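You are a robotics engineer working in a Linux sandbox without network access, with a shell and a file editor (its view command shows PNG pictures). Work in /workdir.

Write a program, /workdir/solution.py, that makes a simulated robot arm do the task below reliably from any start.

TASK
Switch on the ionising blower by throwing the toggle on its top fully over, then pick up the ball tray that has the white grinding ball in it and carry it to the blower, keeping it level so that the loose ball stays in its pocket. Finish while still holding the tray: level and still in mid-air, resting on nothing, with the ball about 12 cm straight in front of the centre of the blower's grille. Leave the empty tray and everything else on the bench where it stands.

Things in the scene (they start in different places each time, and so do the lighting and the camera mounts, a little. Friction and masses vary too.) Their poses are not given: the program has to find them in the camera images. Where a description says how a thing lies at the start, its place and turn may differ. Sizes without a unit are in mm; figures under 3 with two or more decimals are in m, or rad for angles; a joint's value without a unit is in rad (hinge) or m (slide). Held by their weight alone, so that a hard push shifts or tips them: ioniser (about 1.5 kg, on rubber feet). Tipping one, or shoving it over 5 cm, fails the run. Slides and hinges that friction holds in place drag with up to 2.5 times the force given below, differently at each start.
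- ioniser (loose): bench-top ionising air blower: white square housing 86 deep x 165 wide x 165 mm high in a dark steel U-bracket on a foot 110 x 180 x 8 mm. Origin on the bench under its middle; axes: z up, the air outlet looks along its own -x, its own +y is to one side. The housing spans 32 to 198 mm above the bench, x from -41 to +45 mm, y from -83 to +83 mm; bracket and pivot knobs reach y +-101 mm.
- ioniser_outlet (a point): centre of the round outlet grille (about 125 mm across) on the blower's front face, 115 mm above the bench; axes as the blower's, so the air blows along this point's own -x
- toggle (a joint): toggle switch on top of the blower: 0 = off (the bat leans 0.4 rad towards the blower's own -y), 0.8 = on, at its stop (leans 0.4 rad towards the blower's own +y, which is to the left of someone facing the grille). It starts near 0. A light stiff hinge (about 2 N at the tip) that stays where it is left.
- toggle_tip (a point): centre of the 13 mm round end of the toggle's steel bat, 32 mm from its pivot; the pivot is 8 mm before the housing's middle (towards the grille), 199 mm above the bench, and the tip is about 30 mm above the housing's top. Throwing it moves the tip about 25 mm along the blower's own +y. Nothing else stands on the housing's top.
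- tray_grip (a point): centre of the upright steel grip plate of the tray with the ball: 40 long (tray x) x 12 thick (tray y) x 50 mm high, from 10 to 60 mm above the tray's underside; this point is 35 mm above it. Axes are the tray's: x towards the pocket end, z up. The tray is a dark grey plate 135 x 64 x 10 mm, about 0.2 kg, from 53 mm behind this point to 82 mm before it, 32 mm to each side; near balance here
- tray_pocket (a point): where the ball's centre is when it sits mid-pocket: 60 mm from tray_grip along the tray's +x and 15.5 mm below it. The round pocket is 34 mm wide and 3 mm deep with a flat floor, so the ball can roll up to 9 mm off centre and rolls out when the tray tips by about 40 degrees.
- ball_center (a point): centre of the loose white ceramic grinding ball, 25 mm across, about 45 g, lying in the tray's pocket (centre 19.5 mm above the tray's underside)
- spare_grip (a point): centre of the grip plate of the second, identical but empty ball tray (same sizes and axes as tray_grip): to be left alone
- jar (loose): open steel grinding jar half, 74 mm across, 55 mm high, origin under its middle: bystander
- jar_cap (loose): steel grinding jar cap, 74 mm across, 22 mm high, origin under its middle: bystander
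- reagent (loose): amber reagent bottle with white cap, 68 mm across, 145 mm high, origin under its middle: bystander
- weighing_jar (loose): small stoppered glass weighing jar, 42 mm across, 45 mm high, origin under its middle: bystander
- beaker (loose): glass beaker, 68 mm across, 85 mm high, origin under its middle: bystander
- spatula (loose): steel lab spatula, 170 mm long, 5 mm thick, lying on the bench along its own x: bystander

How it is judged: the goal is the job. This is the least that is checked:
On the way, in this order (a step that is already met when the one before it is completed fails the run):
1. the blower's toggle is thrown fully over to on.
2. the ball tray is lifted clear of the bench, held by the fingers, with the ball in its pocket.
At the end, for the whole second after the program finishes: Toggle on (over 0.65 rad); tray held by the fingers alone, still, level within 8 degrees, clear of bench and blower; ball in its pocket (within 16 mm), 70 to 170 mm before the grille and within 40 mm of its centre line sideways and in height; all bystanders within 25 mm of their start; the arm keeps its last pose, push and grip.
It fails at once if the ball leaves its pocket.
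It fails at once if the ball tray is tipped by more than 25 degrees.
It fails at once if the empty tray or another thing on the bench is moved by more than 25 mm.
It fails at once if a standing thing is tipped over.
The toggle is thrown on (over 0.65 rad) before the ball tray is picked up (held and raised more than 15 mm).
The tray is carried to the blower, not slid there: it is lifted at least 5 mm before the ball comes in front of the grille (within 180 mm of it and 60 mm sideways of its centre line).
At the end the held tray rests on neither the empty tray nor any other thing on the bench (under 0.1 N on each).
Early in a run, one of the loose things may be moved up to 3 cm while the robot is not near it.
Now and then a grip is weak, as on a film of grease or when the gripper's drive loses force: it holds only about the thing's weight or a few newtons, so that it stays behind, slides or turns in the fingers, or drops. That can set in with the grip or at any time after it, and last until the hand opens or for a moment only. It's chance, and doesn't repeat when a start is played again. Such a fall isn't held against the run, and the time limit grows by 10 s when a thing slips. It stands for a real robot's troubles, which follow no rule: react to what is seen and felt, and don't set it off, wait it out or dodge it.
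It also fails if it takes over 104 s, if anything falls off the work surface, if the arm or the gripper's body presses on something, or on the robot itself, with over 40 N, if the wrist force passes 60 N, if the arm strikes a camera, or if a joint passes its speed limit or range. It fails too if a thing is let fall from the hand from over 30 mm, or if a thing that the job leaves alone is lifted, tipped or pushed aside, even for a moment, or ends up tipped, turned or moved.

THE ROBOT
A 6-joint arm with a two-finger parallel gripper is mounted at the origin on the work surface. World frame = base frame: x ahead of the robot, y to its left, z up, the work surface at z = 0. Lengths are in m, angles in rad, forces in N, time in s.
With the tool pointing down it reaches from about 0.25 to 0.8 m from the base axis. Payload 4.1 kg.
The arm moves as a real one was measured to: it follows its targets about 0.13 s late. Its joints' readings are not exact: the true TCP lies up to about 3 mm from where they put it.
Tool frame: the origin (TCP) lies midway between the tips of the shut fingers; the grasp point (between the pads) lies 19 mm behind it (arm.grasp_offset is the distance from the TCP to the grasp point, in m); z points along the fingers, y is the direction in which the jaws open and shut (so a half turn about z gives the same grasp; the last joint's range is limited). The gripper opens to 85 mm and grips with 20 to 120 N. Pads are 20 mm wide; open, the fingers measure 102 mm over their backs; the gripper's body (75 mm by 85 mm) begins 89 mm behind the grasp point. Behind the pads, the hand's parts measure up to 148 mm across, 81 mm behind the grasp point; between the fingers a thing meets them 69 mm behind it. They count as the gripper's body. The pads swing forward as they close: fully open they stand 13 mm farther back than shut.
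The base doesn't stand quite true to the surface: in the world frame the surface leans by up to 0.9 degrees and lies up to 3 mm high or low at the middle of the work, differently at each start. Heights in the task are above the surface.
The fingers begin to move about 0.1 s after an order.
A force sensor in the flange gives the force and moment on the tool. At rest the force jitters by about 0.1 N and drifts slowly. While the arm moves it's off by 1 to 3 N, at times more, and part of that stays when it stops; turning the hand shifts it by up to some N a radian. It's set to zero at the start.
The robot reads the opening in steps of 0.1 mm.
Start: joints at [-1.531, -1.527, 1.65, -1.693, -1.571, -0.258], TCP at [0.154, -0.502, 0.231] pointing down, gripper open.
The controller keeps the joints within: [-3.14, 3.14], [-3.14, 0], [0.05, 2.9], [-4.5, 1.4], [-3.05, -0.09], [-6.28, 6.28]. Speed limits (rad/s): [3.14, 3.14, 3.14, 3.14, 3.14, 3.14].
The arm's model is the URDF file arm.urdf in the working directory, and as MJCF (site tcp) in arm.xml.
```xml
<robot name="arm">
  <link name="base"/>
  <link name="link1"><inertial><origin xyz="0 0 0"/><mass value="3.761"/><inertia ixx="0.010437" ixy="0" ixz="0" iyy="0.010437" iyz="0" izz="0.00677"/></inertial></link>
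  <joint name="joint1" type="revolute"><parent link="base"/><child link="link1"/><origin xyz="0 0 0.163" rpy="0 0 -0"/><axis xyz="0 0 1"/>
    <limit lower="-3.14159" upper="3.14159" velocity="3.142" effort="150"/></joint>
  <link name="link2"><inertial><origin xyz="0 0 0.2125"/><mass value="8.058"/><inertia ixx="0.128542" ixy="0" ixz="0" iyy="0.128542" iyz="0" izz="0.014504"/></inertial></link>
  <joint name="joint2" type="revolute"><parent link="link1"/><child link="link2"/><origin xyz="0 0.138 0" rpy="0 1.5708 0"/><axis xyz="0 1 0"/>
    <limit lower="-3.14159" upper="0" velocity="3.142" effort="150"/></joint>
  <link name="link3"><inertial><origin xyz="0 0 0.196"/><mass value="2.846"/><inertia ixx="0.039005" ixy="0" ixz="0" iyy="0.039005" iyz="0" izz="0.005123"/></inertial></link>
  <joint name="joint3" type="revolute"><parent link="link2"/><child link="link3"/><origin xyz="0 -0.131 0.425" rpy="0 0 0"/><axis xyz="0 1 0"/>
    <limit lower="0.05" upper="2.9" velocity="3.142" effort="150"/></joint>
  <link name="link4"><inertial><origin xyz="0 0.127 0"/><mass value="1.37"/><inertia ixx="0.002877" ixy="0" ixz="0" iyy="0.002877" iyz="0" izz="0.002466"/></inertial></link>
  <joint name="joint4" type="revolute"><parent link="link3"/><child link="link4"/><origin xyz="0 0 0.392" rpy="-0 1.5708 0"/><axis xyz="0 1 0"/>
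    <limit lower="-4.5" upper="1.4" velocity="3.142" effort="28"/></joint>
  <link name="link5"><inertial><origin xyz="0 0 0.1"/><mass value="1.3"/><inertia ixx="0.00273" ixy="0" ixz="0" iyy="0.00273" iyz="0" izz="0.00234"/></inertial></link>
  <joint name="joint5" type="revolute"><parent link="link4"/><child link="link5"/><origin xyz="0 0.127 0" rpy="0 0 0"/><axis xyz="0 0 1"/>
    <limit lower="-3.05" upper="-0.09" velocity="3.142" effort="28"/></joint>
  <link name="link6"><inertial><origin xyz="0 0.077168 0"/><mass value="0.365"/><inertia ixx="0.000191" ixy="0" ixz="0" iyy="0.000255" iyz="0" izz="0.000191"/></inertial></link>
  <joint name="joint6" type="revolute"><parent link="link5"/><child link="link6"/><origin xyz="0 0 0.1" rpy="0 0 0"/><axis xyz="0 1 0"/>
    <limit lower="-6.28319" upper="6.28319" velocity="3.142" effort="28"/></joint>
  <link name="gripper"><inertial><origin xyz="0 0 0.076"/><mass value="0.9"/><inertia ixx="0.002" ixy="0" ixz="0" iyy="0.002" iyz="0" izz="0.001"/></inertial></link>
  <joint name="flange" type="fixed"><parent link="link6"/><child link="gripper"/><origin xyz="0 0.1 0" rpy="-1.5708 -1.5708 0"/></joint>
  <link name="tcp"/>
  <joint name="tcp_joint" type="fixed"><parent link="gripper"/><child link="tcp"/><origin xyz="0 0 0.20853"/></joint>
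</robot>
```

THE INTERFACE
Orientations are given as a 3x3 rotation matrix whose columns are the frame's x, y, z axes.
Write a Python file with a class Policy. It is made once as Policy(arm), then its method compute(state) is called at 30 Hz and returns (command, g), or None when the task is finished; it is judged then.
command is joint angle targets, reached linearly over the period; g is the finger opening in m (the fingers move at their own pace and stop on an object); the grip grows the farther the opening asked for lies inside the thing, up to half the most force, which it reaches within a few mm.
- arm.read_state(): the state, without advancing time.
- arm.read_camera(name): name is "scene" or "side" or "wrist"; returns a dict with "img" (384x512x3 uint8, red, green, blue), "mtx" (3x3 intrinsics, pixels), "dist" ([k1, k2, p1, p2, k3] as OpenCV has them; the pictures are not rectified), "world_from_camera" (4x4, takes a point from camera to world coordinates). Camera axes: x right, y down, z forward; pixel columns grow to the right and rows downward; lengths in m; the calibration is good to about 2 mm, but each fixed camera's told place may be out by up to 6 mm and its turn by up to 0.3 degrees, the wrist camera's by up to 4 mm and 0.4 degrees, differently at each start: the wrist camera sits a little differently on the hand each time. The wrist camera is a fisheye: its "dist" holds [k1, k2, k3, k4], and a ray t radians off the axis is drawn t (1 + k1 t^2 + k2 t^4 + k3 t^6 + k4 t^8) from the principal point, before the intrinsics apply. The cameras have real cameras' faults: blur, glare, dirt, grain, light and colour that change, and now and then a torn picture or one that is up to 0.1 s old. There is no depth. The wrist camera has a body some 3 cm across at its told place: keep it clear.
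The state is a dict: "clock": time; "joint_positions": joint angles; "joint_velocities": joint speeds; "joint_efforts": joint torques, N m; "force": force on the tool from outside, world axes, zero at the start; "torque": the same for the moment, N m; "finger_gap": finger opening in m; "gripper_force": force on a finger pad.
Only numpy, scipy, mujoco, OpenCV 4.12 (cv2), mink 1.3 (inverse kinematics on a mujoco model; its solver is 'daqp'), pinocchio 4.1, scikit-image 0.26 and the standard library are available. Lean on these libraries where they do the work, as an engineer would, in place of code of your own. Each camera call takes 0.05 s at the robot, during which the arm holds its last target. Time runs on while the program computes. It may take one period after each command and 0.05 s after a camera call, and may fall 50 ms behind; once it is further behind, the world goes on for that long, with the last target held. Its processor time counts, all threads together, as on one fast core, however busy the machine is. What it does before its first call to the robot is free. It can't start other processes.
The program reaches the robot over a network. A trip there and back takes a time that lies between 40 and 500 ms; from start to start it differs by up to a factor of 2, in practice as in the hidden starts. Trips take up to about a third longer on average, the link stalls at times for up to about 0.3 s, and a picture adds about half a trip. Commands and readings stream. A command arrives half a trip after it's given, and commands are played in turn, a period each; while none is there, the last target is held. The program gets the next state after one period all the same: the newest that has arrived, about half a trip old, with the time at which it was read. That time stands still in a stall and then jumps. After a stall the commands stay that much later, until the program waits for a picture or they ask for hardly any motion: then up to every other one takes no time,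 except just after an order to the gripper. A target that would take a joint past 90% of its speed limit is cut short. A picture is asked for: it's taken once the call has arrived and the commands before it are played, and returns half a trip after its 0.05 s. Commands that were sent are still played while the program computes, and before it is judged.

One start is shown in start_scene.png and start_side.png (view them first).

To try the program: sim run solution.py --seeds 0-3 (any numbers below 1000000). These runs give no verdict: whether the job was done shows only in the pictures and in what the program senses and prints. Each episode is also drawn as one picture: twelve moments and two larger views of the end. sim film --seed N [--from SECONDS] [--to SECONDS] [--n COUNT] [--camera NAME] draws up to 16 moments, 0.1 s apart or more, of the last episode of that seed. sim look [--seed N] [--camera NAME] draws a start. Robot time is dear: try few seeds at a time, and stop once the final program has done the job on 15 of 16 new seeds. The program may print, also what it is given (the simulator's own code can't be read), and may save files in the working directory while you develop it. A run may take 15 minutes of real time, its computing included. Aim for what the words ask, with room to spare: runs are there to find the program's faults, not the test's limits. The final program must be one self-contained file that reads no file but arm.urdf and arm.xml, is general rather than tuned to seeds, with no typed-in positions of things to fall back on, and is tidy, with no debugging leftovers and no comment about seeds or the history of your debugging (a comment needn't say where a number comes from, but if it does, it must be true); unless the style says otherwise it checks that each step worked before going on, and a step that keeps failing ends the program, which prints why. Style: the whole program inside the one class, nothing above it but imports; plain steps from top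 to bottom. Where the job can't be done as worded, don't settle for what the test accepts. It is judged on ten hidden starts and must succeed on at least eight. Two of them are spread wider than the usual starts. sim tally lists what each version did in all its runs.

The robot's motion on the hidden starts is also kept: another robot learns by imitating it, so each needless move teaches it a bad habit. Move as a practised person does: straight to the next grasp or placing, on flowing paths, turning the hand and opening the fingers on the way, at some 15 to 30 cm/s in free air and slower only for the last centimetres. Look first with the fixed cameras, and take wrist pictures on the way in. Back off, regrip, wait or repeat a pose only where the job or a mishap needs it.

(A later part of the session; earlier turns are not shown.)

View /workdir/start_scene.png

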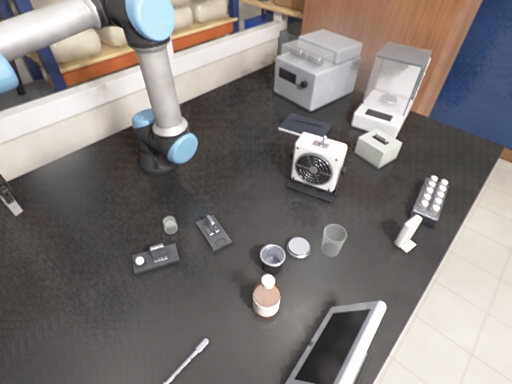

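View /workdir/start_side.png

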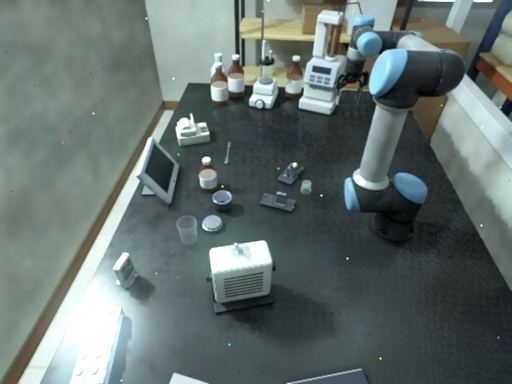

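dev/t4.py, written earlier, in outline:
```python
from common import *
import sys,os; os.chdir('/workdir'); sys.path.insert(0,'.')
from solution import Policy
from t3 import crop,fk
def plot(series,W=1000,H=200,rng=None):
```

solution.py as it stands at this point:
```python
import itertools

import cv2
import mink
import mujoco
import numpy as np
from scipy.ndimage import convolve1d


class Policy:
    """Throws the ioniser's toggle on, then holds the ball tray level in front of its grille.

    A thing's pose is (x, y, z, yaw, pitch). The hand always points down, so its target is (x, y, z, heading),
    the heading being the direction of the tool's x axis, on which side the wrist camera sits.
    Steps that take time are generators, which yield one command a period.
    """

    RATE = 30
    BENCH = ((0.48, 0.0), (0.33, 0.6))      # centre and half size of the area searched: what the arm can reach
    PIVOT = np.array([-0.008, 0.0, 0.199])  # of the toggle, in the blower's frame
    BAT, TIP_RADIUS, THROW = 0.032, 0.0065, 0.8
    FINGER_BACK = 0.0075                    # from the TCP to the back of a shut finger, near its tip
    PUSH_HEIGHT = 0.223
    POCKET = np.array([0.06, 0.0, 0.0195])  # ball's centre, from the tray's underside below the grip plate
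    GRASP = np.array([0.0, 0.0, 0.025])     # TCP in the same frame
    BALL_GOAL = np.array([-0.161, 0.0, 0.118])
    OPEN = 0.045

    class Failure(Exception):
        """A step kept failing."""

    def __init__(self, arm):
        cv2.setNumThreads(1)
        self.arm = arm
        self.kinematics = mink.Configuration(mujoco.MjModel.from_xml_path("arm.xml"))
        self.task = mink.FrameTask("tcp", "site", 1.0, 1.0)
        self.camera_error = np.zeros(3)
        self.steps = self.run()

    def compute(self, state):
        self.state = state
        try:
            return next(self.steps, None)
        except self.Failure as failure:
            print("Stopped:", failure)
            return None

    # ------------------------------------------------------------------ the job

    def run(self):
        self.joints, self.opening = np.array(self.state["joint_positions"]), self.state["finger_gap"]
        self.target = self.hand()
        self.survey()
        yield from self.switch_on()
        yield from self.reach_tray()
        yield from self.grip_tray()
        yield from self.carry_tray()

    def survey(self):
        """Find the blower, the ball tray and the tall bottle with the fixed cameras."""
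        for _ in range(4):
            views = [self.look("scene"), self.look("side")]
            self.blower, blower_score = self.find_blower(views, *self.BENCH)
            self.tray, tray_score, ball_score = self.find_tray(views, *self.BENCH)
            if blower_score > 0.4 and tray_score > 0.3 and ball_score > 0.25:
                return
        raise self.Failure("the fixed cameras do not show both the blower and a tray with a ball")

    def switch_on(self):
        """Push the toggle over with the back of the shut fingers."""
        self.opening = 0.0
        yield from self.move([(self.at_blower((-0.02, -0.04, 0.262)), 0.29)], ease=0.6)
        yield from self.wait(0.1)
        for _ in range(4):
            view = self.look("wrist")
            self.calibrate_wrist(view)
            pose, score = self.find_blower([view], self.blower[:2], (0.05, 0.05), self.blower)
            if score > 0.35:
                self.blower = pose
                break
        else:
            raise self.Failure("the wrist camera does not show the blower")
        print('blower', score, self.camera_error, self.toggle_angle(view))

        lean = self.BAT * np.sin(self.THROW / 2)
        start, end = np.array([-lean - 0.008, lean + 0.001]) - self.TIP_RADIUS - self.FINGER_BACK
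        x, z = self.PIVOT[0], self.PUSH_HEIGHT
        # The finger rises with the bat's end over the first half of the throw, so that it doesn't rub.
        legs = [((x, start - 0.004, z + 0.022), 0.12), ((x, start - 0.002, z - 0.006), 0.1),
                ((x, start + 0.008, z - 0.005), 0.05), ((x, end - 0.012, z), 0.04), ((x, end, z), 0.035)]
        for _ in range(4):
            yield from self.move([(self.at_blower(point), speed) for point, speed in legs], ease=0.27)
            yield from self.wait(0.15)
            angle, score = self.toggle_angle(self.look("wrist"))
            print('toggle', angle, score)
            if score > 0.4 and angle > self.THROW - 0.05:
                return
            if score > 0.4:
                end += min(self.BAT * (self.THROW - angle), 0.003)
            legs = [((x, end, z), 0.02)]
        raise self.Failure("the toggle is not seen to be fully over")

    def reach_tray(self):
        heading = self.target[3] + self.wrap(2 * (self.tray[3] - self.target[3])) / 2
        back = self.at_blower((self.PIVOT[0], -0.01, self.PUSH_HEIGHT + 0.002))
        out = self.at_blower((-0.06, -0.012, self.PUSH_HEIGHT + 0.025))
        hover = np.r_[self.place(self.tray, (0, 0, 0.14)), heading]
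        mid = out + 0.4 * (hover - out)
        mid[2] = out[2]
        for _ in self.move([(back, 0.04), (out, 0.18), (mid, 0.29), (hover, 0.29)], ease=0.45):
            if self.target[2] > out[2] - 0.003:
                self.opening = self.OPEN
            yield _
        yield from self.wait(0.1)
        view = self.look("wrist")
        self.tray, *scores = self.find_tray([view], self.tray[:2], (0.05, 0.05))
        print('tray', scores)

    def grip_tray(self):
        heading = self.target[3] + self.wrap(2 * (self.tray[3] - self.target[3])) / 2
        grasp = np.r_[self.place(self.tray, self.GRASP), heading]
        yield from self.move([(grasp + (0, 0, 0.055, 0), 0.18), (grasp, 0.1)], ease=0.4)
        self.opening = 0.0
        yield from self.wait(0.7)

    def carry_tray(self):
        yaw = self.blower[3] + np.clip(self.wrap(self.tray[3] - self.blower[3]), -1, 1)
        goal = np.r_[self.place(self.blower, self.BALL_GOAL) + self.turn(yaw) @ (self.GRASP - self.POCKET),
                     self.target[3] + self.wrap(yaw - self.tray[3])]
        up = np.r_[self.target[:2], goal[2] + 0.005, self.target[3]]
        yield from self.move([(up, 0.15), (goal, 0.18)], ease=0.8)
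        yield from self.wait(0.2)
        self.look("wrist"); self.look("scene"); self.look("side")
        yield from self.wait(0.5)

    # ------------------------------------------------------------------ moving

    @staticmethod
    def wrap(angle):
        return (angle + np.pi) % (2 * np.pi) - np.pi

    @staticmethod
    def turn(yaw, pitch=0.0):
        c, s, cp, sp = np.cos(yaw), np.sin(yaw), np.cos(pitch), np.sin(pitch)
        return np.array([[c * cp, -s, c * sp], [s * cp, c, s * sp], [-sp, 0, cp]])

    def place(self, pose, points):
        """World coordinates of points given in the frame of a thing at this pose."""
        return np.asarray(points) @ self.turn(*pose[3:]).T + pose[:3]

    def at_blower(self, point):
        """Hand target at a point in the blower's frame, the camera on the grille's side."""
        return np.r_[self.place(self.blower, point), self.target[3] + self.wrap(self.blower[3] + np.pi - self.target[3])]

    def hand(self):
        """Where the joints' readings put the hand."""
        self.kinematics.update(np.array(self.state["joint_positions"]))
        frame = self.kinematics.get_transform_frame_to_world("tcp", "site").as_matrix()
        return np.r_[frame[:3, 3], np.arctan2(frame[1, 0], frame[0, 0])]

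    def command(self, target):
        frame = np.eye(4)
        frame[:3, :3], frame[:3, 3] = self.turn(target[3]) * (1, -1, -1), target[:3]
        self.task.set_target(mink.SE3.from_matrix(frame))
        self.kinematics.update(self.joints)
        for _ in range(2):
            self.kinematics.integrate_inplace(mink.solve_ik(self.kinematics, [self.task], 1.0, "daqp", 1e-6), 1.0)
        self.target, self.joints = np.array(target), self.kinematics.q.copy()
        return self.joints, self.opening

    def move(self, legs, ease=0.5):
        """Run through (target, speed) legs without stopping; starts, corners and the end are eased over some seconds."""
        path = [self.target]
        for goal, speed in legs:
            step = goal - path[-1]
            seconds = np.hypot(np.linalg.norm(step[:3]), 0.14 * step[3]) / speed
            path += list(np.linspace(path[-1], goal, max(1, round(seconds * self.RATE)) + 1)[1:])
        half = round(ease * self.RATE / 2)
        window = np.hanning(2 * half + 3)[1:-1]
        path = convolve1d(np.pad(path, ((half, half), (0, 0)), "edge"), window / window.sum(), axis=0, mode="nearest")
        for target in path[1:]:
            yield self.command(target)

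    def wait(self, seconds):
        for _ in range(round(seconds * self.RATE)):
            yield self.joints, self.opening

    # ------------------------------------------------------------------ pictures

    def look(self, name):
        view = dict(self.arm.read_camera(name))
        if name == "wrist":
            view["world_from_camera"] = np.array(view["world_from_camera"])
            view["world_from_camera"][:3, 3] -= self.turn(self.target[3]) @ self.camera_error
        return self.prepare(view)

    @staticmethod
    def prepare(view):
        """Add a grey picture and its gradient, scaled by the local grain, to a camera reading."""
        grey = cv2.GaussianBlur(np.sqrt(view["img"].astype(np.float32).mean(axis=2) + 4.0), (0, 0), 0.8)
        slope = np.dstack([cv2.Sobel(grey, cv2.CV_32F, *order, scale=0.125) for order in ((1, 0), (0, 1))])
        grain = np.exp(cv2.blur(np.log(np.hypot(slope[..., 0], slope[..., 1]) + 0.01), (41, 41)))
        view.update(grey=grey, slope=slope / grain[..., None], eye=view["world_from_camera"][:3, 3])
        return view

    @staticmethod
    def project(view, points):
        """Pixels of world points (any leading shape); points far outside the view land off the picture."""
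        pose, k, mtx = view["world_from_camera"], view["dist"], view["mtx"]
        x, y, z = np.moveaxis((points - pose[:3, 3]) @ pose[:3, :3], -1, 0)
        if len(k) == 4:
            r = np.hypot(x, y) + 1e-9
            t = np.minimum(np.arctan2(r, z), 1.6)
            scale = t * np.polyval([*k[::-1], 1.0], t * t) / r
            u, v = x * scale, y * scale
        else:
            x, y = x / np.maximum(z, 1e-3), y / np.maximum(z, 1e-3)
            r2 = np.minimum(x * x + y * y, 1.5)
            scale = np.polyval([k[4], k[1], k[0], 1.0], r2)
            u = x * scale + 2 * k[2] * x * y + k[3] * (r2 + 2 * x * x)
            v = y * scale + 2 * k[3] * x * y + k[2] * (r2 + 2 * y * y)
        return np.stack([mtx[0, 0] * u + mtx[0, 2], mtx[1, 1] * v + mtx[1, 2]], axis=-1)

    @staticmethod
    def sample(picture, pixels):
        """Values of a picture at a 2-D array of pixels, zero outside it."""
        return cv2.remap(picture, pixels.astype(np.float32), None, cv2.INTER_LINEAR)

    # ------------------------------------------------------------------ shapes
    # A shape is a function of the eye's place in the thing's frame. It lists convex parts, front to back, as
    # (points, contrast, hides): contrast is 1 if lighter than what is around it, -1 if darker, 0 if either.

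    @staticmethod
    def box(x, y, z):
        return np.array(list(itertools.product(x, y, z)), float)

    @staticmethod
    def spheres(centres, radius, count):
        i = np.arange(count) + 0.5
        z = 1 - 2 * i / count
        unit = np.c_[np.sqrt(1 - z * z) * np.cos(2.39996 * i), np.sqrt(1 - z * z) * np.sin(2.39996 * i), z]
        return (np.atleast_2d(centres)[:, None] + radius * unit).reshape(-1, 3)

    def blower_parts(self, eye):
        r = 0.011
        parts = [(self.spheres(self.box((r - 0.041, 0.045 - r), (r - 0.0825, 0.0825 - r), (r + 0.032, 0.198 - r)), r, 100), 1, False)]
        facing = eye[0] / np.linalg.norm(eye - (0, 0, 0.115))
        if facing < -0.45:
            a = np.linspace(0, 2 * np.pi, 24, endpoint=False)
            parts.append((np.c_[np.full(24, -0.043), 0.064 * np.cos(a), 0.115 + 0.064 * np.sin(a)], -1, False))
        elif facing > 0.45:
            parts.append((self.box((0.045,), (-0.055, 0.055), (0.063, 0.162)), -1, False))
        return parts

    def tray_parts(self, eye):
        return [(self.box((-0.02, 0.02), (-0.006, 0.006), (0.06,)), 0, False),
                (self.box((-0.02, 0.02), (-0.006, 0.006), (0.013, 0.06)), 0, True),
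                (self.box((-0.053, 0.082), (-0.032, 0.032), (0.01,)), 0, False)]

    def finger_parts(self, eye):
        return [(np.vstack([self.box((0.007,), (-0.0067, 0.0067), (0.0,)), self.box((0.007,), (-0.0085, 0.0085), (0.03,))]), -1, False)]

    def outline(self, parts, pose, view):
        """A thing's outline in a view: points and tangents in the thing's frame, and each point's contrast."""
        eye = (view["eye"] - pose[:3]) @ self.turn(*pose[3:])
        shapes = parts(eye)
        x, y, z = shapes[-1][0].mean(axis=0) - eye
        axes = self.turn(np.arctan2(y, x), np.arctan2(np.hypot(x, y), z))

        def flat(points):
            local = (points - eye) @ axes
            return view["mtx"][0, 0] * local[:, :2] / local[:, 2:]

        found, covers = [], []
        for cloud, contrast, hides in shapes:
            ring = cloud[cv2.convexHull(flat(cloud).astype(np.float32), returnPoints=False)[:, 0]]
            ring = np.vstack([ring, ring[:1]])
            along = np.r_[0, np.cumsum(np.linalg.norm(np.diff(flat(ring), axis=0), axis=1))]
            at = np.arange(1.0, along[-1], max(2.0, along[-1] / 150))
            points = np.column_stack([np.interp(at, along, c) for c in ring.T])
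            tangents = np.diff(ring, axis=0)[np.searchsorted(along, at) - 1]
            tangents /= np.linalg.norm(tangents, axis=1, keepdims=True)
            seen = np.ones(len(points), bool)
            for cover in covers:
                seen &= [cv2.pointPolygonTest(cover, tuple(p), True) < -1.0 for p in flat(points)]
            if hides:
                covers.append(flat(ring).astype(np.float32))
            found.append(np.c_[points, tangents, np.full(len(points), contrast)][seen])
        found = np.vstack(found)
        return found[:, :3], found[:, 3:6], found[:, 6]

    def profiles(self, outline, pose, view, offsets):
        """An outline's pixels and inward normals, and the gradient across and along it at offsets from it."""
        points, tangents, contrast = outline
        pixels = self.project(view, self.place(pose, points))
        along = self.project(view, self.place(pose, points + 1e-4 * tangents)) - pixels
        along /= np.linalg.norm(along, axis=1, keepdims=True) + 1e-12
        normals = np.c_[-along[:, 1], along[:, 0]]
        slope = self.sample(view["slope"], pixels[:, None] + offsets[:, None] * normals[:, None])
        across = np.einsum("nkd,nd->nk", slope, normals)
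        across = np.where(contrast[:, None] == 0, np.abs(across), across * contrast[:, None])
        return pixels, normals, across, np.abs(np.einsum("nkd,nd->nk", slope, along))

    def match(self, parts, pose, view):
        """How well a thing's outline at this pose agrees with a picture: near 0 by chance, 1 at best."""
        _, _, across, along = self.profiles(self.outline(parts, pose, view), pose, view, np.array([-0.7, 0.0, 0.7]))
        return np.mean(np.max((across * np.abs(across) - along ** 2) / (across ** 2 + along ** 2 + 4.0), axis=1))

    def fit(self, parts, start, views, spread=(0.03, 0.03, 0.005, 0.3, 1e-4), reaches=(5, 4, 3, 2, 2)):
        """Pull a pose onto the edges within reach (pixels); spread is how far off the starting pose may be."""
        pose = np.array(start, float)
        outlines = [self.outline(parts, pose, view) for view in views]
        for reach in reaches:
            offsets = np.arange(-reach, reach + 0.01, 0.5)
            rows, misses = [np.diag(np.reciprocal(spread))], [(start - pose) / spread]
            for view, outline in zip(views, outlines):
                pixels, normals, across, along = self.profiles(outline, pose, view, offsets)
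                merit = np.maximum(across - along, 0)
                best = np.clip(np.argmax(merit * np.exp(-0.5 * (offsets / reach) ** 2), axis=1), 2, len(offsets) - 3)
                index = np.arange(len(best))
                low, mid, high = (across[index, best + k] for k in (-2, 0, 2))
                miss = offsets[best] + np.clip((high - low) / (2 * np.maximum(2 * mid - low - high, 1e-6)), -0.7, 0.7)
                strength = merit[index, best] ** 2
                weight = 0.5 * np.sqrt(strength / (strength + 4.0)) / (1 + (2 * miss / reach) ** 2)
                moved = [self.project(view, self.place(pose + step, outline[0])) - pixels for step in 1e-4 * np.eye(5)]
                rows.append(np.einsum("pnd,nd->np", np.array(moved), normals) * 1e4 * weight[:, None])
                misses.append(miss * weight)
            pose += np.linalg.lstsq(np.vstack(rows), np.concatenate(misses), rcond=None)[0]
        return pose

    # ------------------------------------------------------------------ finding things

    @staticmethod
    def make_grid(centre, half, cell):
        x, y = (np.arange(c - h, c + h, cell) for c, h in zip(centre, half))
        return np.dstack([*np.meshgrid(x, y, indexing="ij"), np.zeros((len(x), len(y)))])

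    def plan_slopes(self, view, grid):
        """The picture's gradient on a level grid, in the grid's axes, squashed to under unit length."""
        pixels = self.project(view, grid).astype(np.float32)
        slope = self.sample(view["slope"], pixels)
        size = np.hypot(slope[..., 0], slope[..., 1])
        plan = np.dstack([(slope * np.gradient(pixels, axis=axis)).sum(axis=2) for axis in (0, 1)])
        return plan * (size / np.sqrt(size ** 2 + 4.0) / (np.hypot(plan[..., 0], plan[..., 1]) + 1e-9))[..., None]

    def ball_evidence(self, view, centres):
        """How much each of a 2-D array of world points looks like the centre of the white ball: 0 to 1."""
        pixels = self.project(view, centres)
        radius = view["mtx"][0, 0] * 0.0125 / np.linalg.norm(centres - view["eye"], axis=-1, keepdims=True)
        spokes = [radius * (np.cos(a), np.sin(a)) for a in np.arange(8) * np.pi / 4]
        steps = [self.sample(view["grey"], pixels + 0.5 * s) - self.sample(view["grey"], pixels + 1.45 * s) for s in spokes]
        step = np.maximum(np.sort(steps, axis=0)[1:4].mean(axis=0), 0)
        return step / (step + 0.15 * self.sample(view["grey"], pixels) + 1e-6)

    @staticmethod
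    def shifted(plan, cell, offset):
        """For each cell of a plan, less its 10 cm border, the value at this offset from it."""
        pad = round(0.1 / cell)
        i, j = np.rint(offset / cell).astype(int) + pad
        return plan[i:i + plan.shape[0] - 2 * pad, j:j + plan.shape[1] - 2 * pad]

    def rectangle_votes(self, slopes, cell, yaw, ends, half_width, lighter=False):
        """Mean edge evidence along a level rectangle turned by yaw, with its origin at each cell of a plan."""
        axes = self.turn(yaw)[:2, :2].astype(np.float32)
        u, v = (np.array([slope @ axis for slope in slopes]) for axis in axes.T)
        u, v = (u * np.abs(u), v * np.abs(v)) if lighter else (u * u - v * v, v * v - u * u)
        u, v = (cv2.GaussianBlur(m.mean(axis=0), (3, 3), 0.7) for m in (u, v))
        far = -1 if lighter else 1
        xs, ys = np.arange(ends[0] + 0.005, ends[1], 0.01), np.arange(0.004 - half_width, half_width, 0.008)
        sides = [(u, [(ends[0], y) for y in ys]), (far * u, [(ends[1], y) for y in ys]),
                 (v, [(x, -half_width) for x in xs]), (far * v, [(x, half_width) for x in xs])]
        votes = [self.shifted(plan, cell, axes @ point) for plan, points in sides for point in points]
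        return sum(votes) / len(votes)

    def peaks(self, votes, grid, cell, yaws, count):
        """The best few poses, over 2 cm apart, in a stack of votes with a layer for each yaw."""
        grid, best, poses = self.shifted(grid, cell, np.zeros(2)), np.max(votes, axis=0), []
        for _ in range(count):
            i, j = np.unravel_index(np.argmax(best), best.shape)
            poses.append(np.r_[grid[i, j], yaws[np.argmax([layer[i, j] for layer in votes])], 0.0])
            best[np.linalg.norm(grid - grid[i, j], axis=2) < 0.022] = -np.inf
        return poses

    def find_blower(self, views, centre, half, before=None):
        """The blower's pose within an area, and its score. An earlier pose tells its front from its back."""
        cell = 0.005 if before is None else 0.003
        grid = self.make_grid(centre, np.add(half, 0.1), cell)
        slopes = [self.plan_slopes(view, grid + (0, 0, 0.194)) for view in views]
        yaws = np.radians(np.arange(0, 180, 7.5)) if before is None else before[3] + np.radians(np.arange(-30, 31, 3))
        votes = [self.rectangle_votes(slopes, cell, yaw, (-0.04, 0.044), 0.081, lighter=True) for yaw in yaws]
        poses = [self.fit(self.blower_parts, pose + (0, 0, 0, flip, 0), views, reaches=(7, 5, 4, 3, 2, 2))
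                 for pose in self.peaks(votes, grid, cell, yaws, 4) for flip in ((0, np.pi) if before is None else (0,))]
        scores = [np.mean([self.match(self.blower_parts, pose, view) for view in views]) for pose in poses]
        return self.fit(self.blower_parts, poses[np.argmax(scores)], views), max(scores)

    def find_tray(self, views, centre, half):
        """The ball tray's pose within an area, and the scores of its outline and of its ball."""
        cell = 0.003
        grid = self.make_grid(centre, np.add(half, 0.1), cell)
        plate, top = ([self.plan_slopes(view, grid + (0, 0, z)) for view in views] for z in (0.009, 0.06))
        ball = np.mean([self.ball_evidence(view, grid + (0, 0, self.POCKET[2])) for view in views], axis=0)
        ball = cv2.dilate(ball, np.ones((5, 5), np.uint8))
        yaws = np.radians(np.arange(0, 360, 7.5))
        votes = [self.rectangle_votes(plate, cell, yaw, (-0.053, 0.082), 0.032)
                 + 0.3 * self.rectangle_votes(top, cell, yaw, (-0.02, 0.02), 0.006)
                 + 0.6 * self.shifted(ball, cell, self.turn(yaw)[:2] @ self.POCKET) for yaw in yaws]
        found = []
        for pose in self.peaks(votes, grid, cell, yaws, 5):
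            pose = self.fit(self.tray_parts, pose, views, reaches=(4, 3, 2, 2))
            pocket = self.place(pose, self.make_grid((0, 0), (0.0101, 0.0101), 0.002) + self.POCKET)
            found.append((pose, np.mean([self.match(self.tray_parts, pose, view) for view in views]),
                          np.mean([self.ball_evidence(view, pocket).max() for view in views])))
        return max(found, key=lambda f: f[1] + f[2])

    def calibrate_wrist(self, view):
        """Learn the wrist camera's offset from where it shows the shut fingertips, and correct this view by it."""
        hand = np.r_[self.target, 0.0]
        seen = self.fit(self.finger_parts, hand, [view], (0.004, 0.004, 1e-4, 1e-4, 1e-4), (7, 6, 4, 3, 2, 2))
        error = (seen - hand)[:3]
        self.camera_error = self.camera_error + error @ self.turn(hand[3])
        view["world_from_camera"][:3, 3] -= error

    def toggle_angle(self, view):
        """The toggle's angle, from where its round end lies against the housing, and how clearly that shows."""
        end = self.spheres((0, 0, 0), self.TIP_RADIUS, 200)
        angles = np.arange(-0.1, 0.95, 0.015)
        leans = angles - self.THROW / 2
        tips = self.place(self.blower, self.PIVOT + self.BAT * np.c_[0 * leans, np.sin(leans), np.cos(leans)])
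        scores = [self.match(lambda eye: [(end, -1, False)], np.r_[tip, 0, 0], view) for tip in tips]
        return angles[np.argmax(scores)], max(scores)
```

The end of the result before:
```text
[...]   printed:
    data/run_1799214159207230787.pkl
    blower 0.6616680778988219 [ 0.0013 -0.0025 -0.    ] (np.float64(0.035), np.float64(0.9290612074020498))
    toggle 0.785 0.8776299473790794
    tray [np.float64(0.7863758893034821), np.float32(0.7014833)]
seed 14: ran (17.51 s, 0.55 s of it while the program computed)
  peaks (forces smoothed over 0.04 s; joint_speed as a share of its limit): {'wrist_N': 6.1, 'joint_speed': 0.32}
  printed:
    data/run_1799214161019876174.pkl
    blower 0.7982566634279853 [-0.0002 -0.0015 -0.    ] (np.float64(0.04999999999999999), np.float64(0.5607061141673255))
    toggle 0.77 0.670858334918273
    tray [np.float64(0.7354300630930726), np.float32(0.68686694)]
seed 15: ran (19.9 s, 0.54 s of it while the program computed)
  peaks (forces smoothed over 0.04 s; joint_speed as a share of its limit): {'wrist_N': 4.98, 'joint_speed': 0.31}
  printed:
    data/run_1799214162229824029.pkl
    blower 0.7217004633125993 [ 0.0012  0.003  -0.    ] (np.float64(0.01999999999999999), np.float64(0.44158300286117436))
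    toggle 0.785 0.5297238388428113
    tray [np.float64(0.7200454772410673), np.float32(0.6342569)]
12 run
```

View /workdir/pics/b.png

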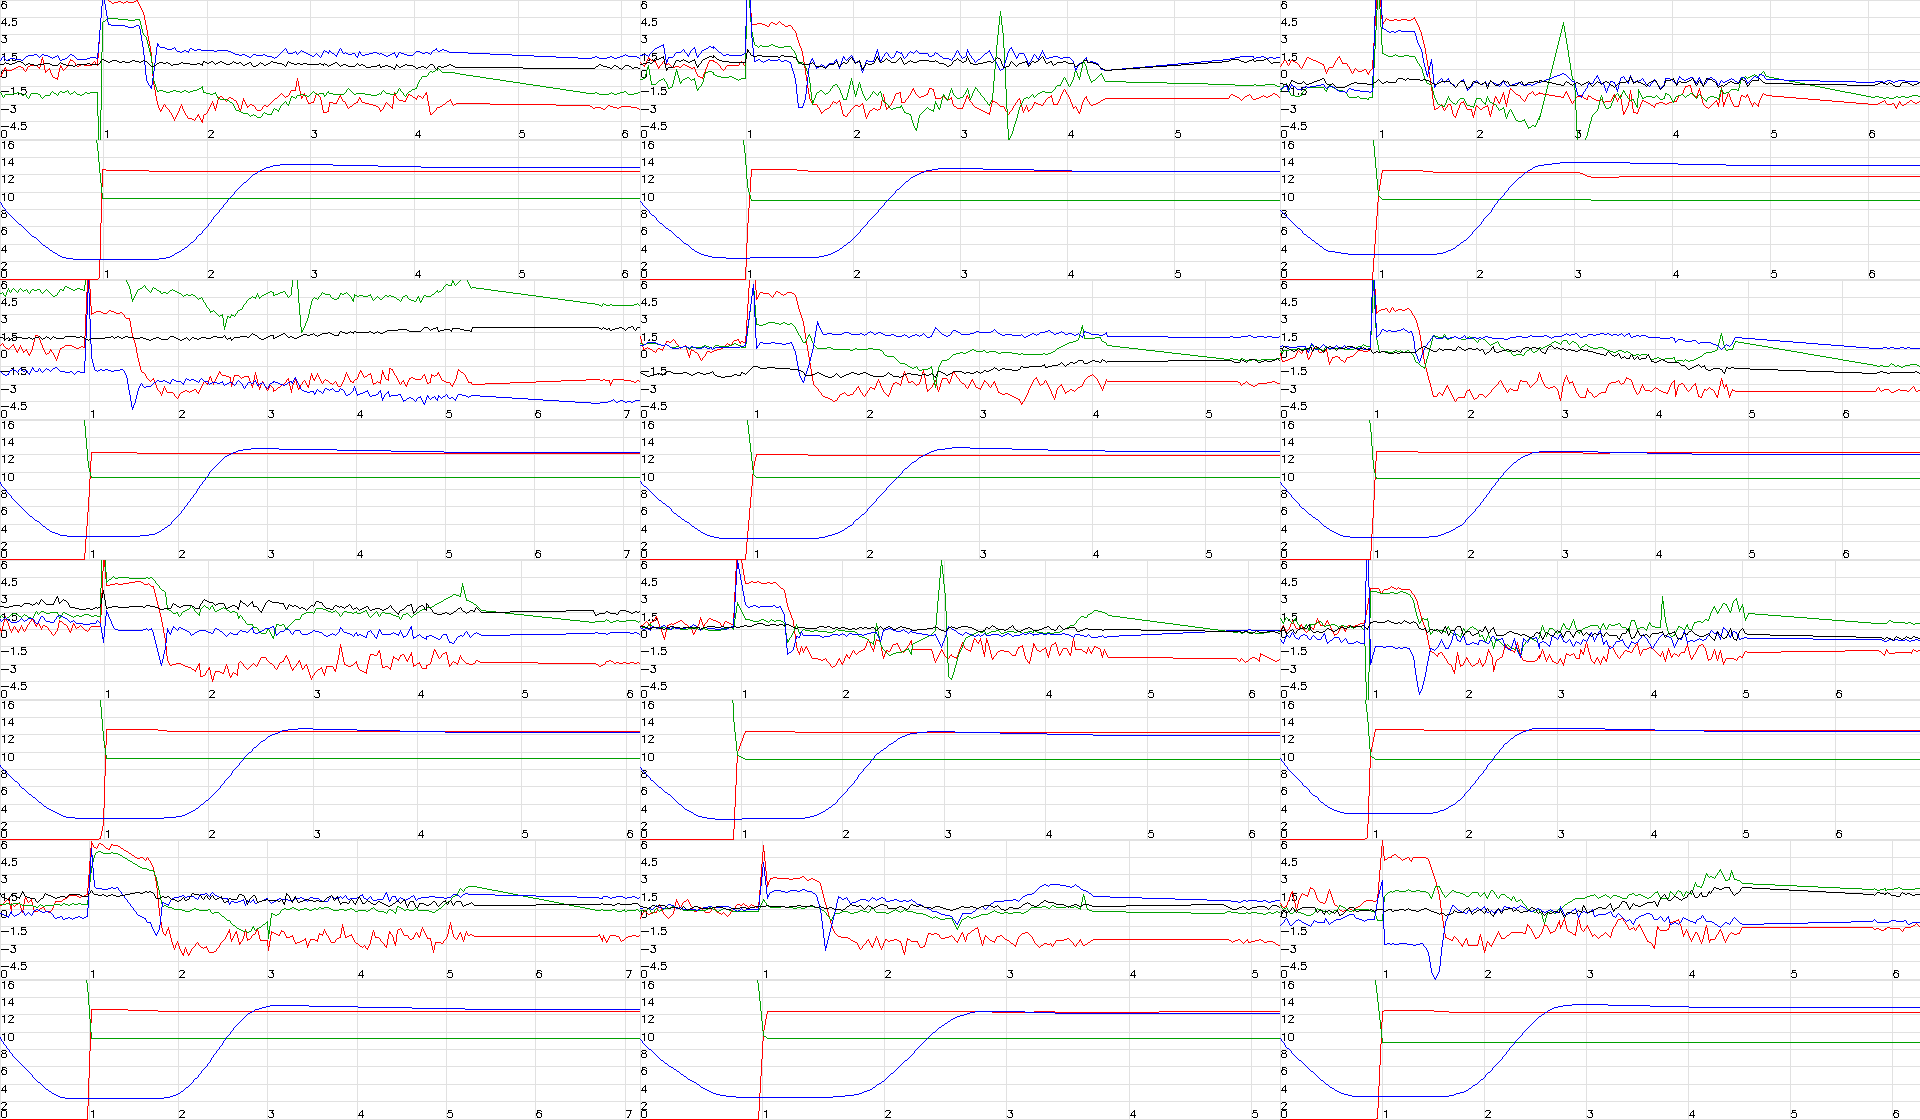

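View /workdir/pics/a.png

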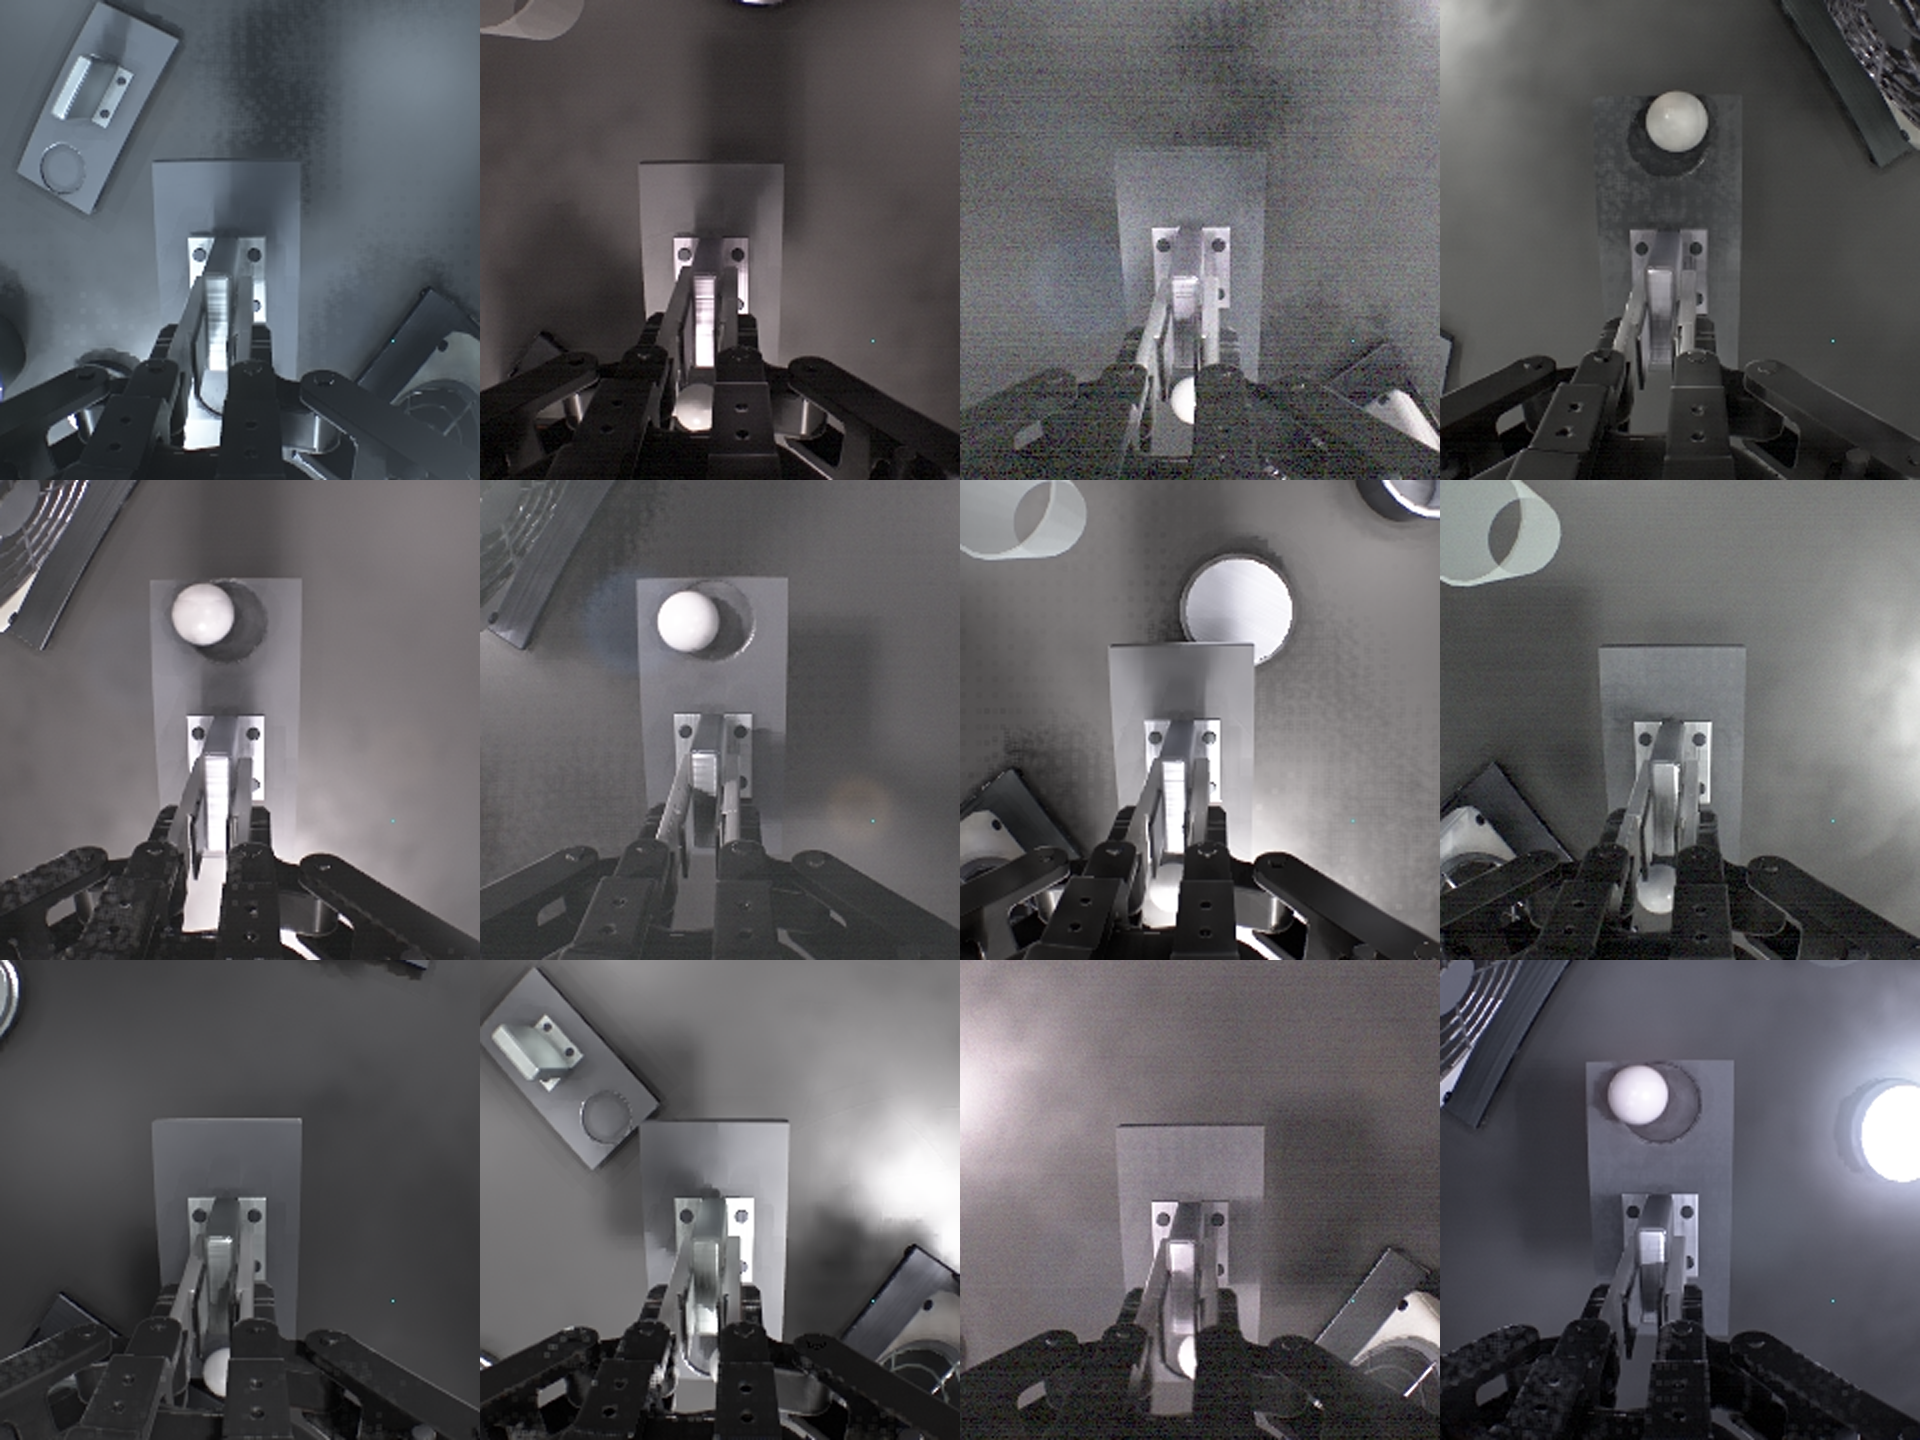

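```bash
cd /workdir; python - <<'E'
s=open('solution.py').read()
s=s.replace('''    def finger_parts(self''','''    def held_parts(self, eye):
        """The half of a held tray that the fingers leave in view."""
        side = np.sign(eye[0])
        return [(self.box((-0.1 * side, 0.012 * side), (-0.04, 0.04), (0.013,)), None, True),
                (self.box((-0.02, 0.02), (-0.006, 0.006), (0.06,)), 0, True),
                (self.box((-0.02, 0.02), (-0.006, 0.006), (0.013, 0.06)), 0, True),
                (self.box((-0.021, 0.021), (-0.0165, 0.0165), (0.012,)), 0, False),
                (self.box((-0.053, 0.082), (-0.032, 0.032), (0.01,)), 0, False)]

    def finger_parts(self''')
open('solution.py','w').write(s)
E
cd dev; cat > t6.py <<'E'
from t4 import *
R=runs()[-12:]
# mean rectified picture of the tray at flange height, and end views
acc=[]; ims=[]
for r in R:
    W=[p for p in r['pics'] if p[0]=='wrist']; v=V.prepare(W[-2][1]); p=r['end']['tray']
    A,B=np.meshgrid(np.arange(-.07,.09,.00025),np.arange(.05,-.05,-.00025))
    acc.append(V.sample(v['img'],V.project(v,V.place(p,np.dstack([A,B,A*0+.012])))))
    b=r['end']['blower']
    for k in (-2,-1):
        v=V.prepare(r['pics'][k][1]); u=V.project(v,V.place(b,[V.BALL_GOAL])); ims.append(crop(v,[u],40,4))
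    S=[x[0] for x in r['tr']]; k=next(i for i,s in enumerate(S) if s['gripper_force']>30)
    tq=np.array([s['torque'] for s in S]); f=np.array([s['force'] for s in S])
    dt=(tq[k+24:k+34].mean(0)-tq[k-12:k-3].mean(0))@V.turn(p[3]); df=f[k+24:k+60,2].mean()-f[k-20:k-3,2].mean()
    print(dt,df,'com',dt[1]/2.5, p, W[-2][4]['tray']-p)
save('a.png',ims,6); cv2.imwrite('pics/b.png',np.mean(acc,0).astype('u1'))
r=R[2]; S=[x[0] for x in r['tr']]; k=next(i for i,s in enumerate(S) if s['gripper_force']>30)
for s in S[k+48:k+72]: print(s['clock'],s['gripper_force'],s['finger_gap'],s['force'])
E
python t6.py
```

View /workdir/pics/a.png

View /workdir/pics/b.png

```text
[0.0077 0.0319 0.0048] -3.1456811598202323 com 0.012767118251535828 [ 0.5509 -0.2399 -0.0028  0.1309  0.    ] [-0.0044 -0.0013  0.0024  0.0096 -0.    ]
[ 0.0135  0.0797 -0.0154] -3.031146459176956 com 0.03186443906393147 [ 0.547  -0.1043 -0.0009  2.282  -0.    ] [-0.001  -0.0027 -0.0022 -0.0011  0.    ]
[0.0076 0.0403 0.0046] -3.016422610883005 com 0.01612074165250494 [ 0.4904 -0.1761  0.003   0.9672  0.    ] [-0.0022 -0.0042 -0.0015 -0.0032 -0.    ]
[ 0.0088  0.0433 -0.0046] -3.1887775396573392 com 0.01731677026412015 [ 0.549  -0.2529  0.0011  3.1757 -0.    ] [-0.0123 -0.0003 -0.0007  0.0038  0.    ]
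[-0.0075  0.0618  0.0018] -3.11463235094996 com 0.02473357178450345 [ 0.4326 -0.0798 -0.0018  0.0835 -0.    ] [ 0.0125 -0.0097  0.0037  0.0215  0.    ]
[-0.0239  0.0529 -0.0066] -3.0017902273414725 com 0.02117733530662641 [ 0.5149 -0.0746 -0.0004  5.1514 -0.    ] [ 0.0034  0.0069 -0.0021  0.0053  0.    ]
[-0.0305  0.0367  0.014 ] -3.4843355560678217 com 0.014668778117199749 [ 0.6024 -0.1713 -0.0013  3.0672  0.    ] [ 0.0021  0.0024 -0.0025 -0.0055 -0.    ]
[-0.0031  0.0289 -0.0036] -2.4763055230321283 com 0.011550362943237944 [ 0.5146 -0.1298 -0.0022  2.7854  0.    ] [-0.0028 -0.007  -0.0023 -0.0013  0.    ]
[ 0.0099  0.0185 -0.0134] -2.7841112006649222 com 0.007410683197359931 [ 0.579  -0.2795  0.0043  2.1966  0.    ] [ 0.0031 -0.0058 -0.0033 -0.0176 -0.    ]
[ 0.0092  0.0838 -0.012 ] -3.3266814479267457 com 0.033514104315738716 [ 0.5002 -0.2693 -0.0015  0.3364  0.    ] [-0.0057 -0.0036  0.0011  0.0066 -0.    ]
[0.0093 0.0358 0.0044] -2.6582971322523945 com 0.01433208771242809 [ 0.6002  0.0183 -0.      0.4052  0.    ] [-0.0018 -0.0011  0.0034  0.0074 -0.    ]
[ 0.0123  0.0719 -0.0024] -2.6582701999010165 com 0.028764496509246274 [ 0.5663 -0.0561  0.0007  5.3445  0.    ] [-0.0014 -0.0033 -0.004   0.0107 -0.    ]
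14.55 61.28024339675903 0.009163000000000001 [ 3.054  -4.8913 -2.2477]
14.5833 61.280200481414795 0.009163000000000001 [ 3.336  -4.3689 -1.9526]
14.5917 61.27997875213623 0.009163000000000001 [ 3.2792 -4.1976 -2.0769]
14.5917 61.27997875213623 0.009163000000000001 [ 3.2792 -4.1976 -2.0769]
14.5917 61.27997875213623 0.009163000000000001 [ 3.2792 -4.1976 -2.0769]
14.5917 61.27997875213623 0.009163000000000001 [ 3.2792 -4.1976 -2.0769]
14.5917 61.27997875213623 0.009163000000000001 [ 3.2792 -4.1976 -2.0769]
14.5917 61.27997875213623 0.009163000000000001 [ 3.2792 -4.1976 -2.0769]
14.5917 61.27997875213623 0.009163000000000001 [ 3.2792 -4.1976 -2.0769]
14.8333 61.2730872631073 0.009163000000000001 [ 2.839  -2.5387 -2.3844]
14.8667 61.27291202545166 0.009163000000000001 [ 2.4848 -2.5475 -1.9343]
14.925 61.27240061759949 0.009163000000000001 [ 3.0695 -3.3958 -2.9292]
14.9417 61.27218961715698 0.009163000000000001 [ 3.0685 -3.199  -2.7018]
14.975 61.223284006118774 0.009163000000000001 [ 3.1847 -5.6367 -2.3504]
15.0167 60.75053572654724 0.009163000000000001 [ 2.9483 -5.7787 -2.2438]
15.05 59.95331168174744 0.009163000000000001 [ 2.9415 -5.9572 -2.501 ]
15.075 59.224310517311096 0.009163000000000001 [ 3.3036 -5.2127 -2.5802]
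15.0917 58.75110983848572 0.009163000000000001 [ 3.0409 -5.1518 -2.2778]
15.125 58.68037819862366 0.009044 [ 3.786  -3.6684 -2.5049]
15.1833 58.69341194629669 0.009044 [ 2.944  -4.3174 -2.6687]
15.2167 58.69571149349213 0.009044 [ 3.8377 -3.82   -2.5985]
15.2417 58.69636595249176 0.009044 [ 3.0391 -3.5089 -2.8216]
15.275 58.70036602020264 0.009044 [ 2.7271 -4.5687 -2.7657]
15.3083 58.69992971420288 0.009044 [ 3.1932 -5.3035 -2.7601]
```

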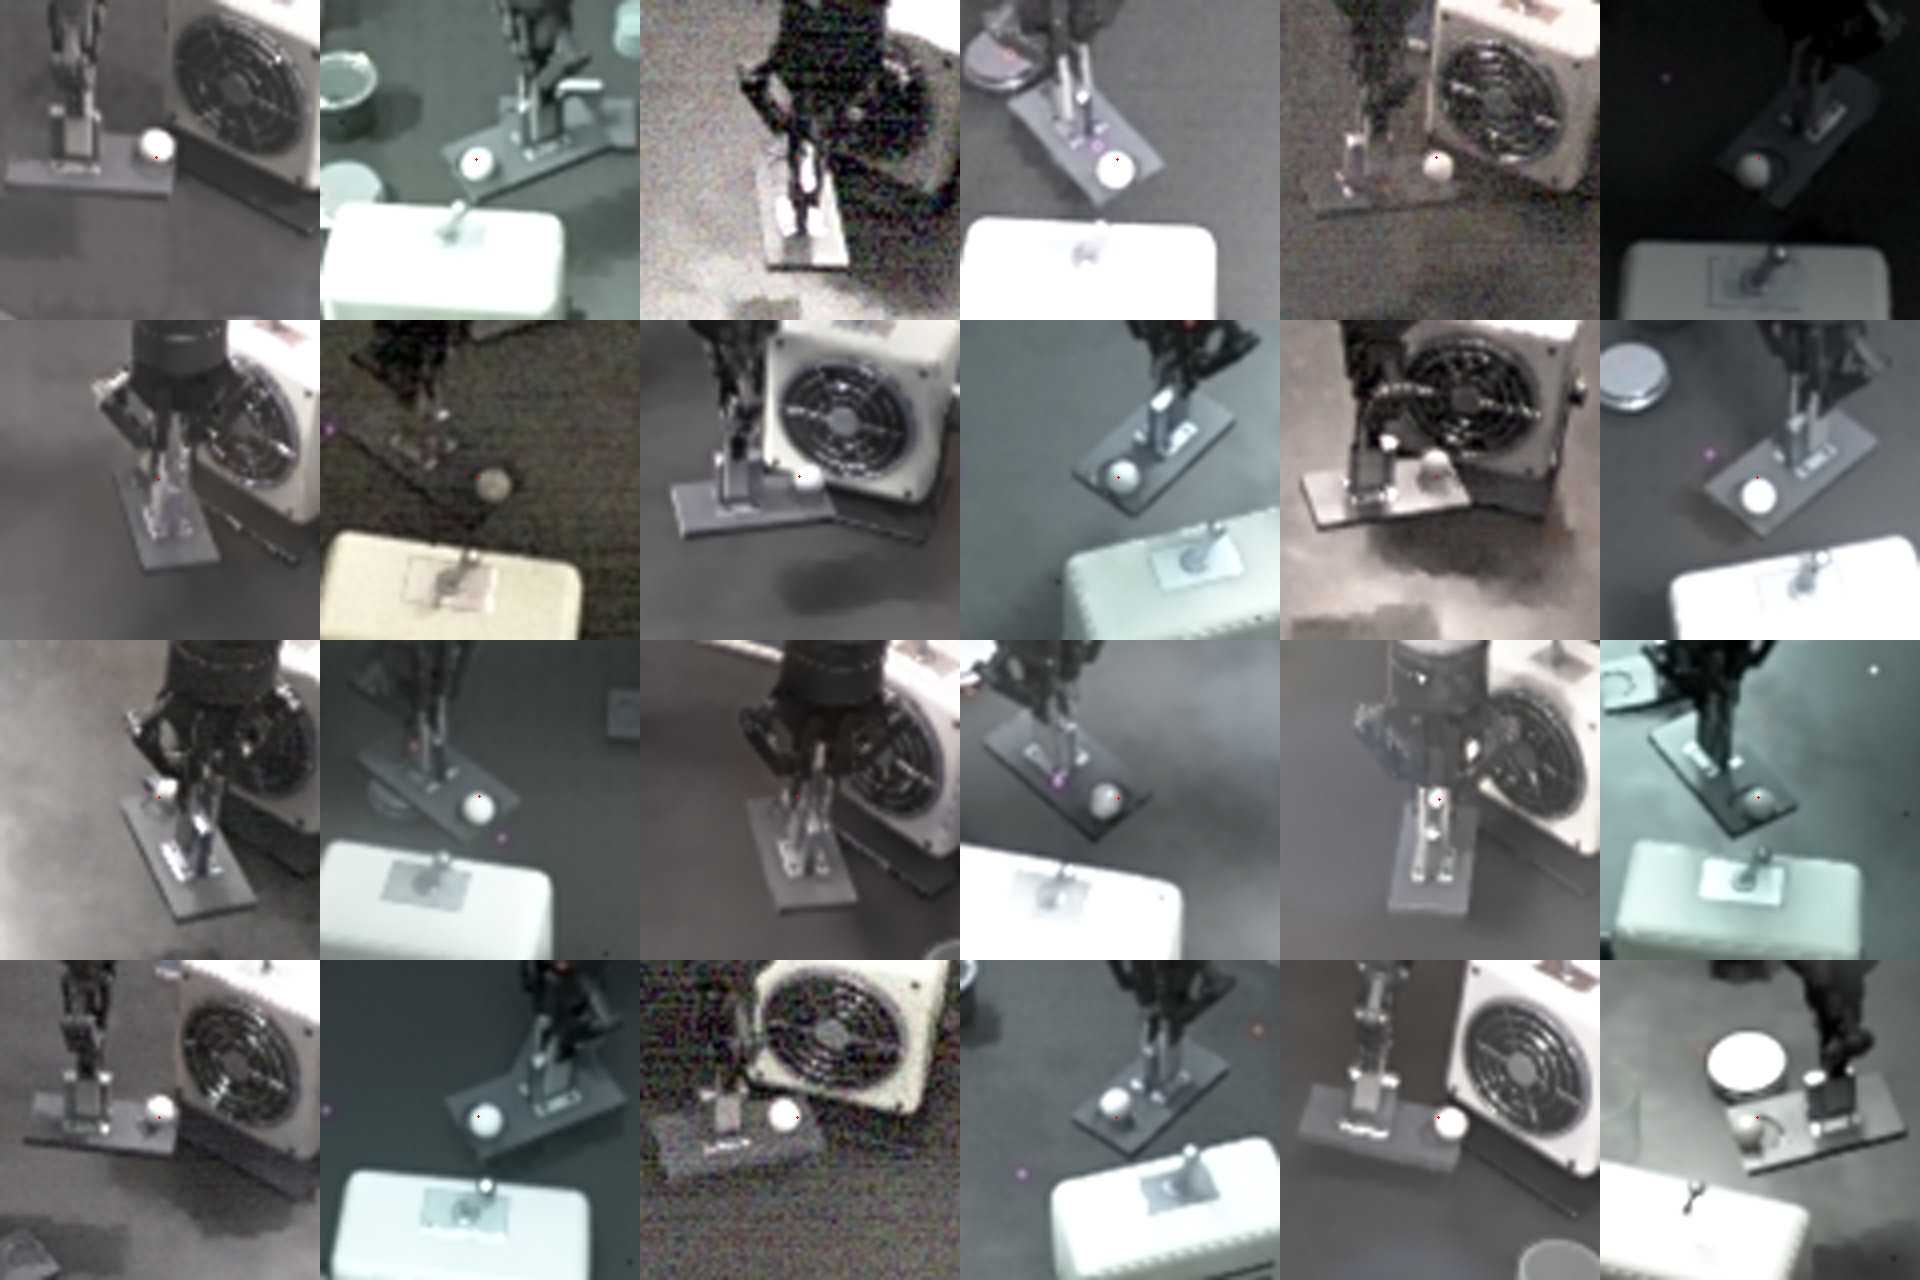

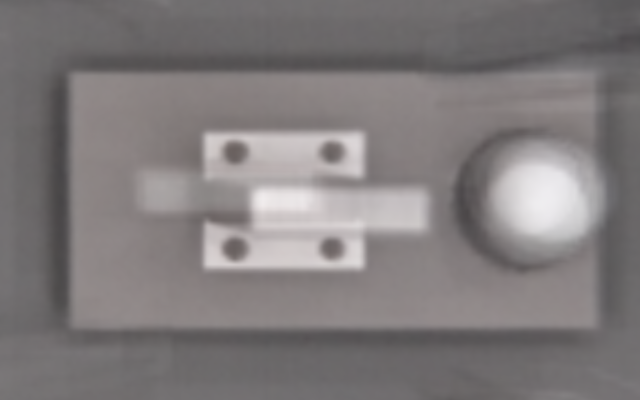

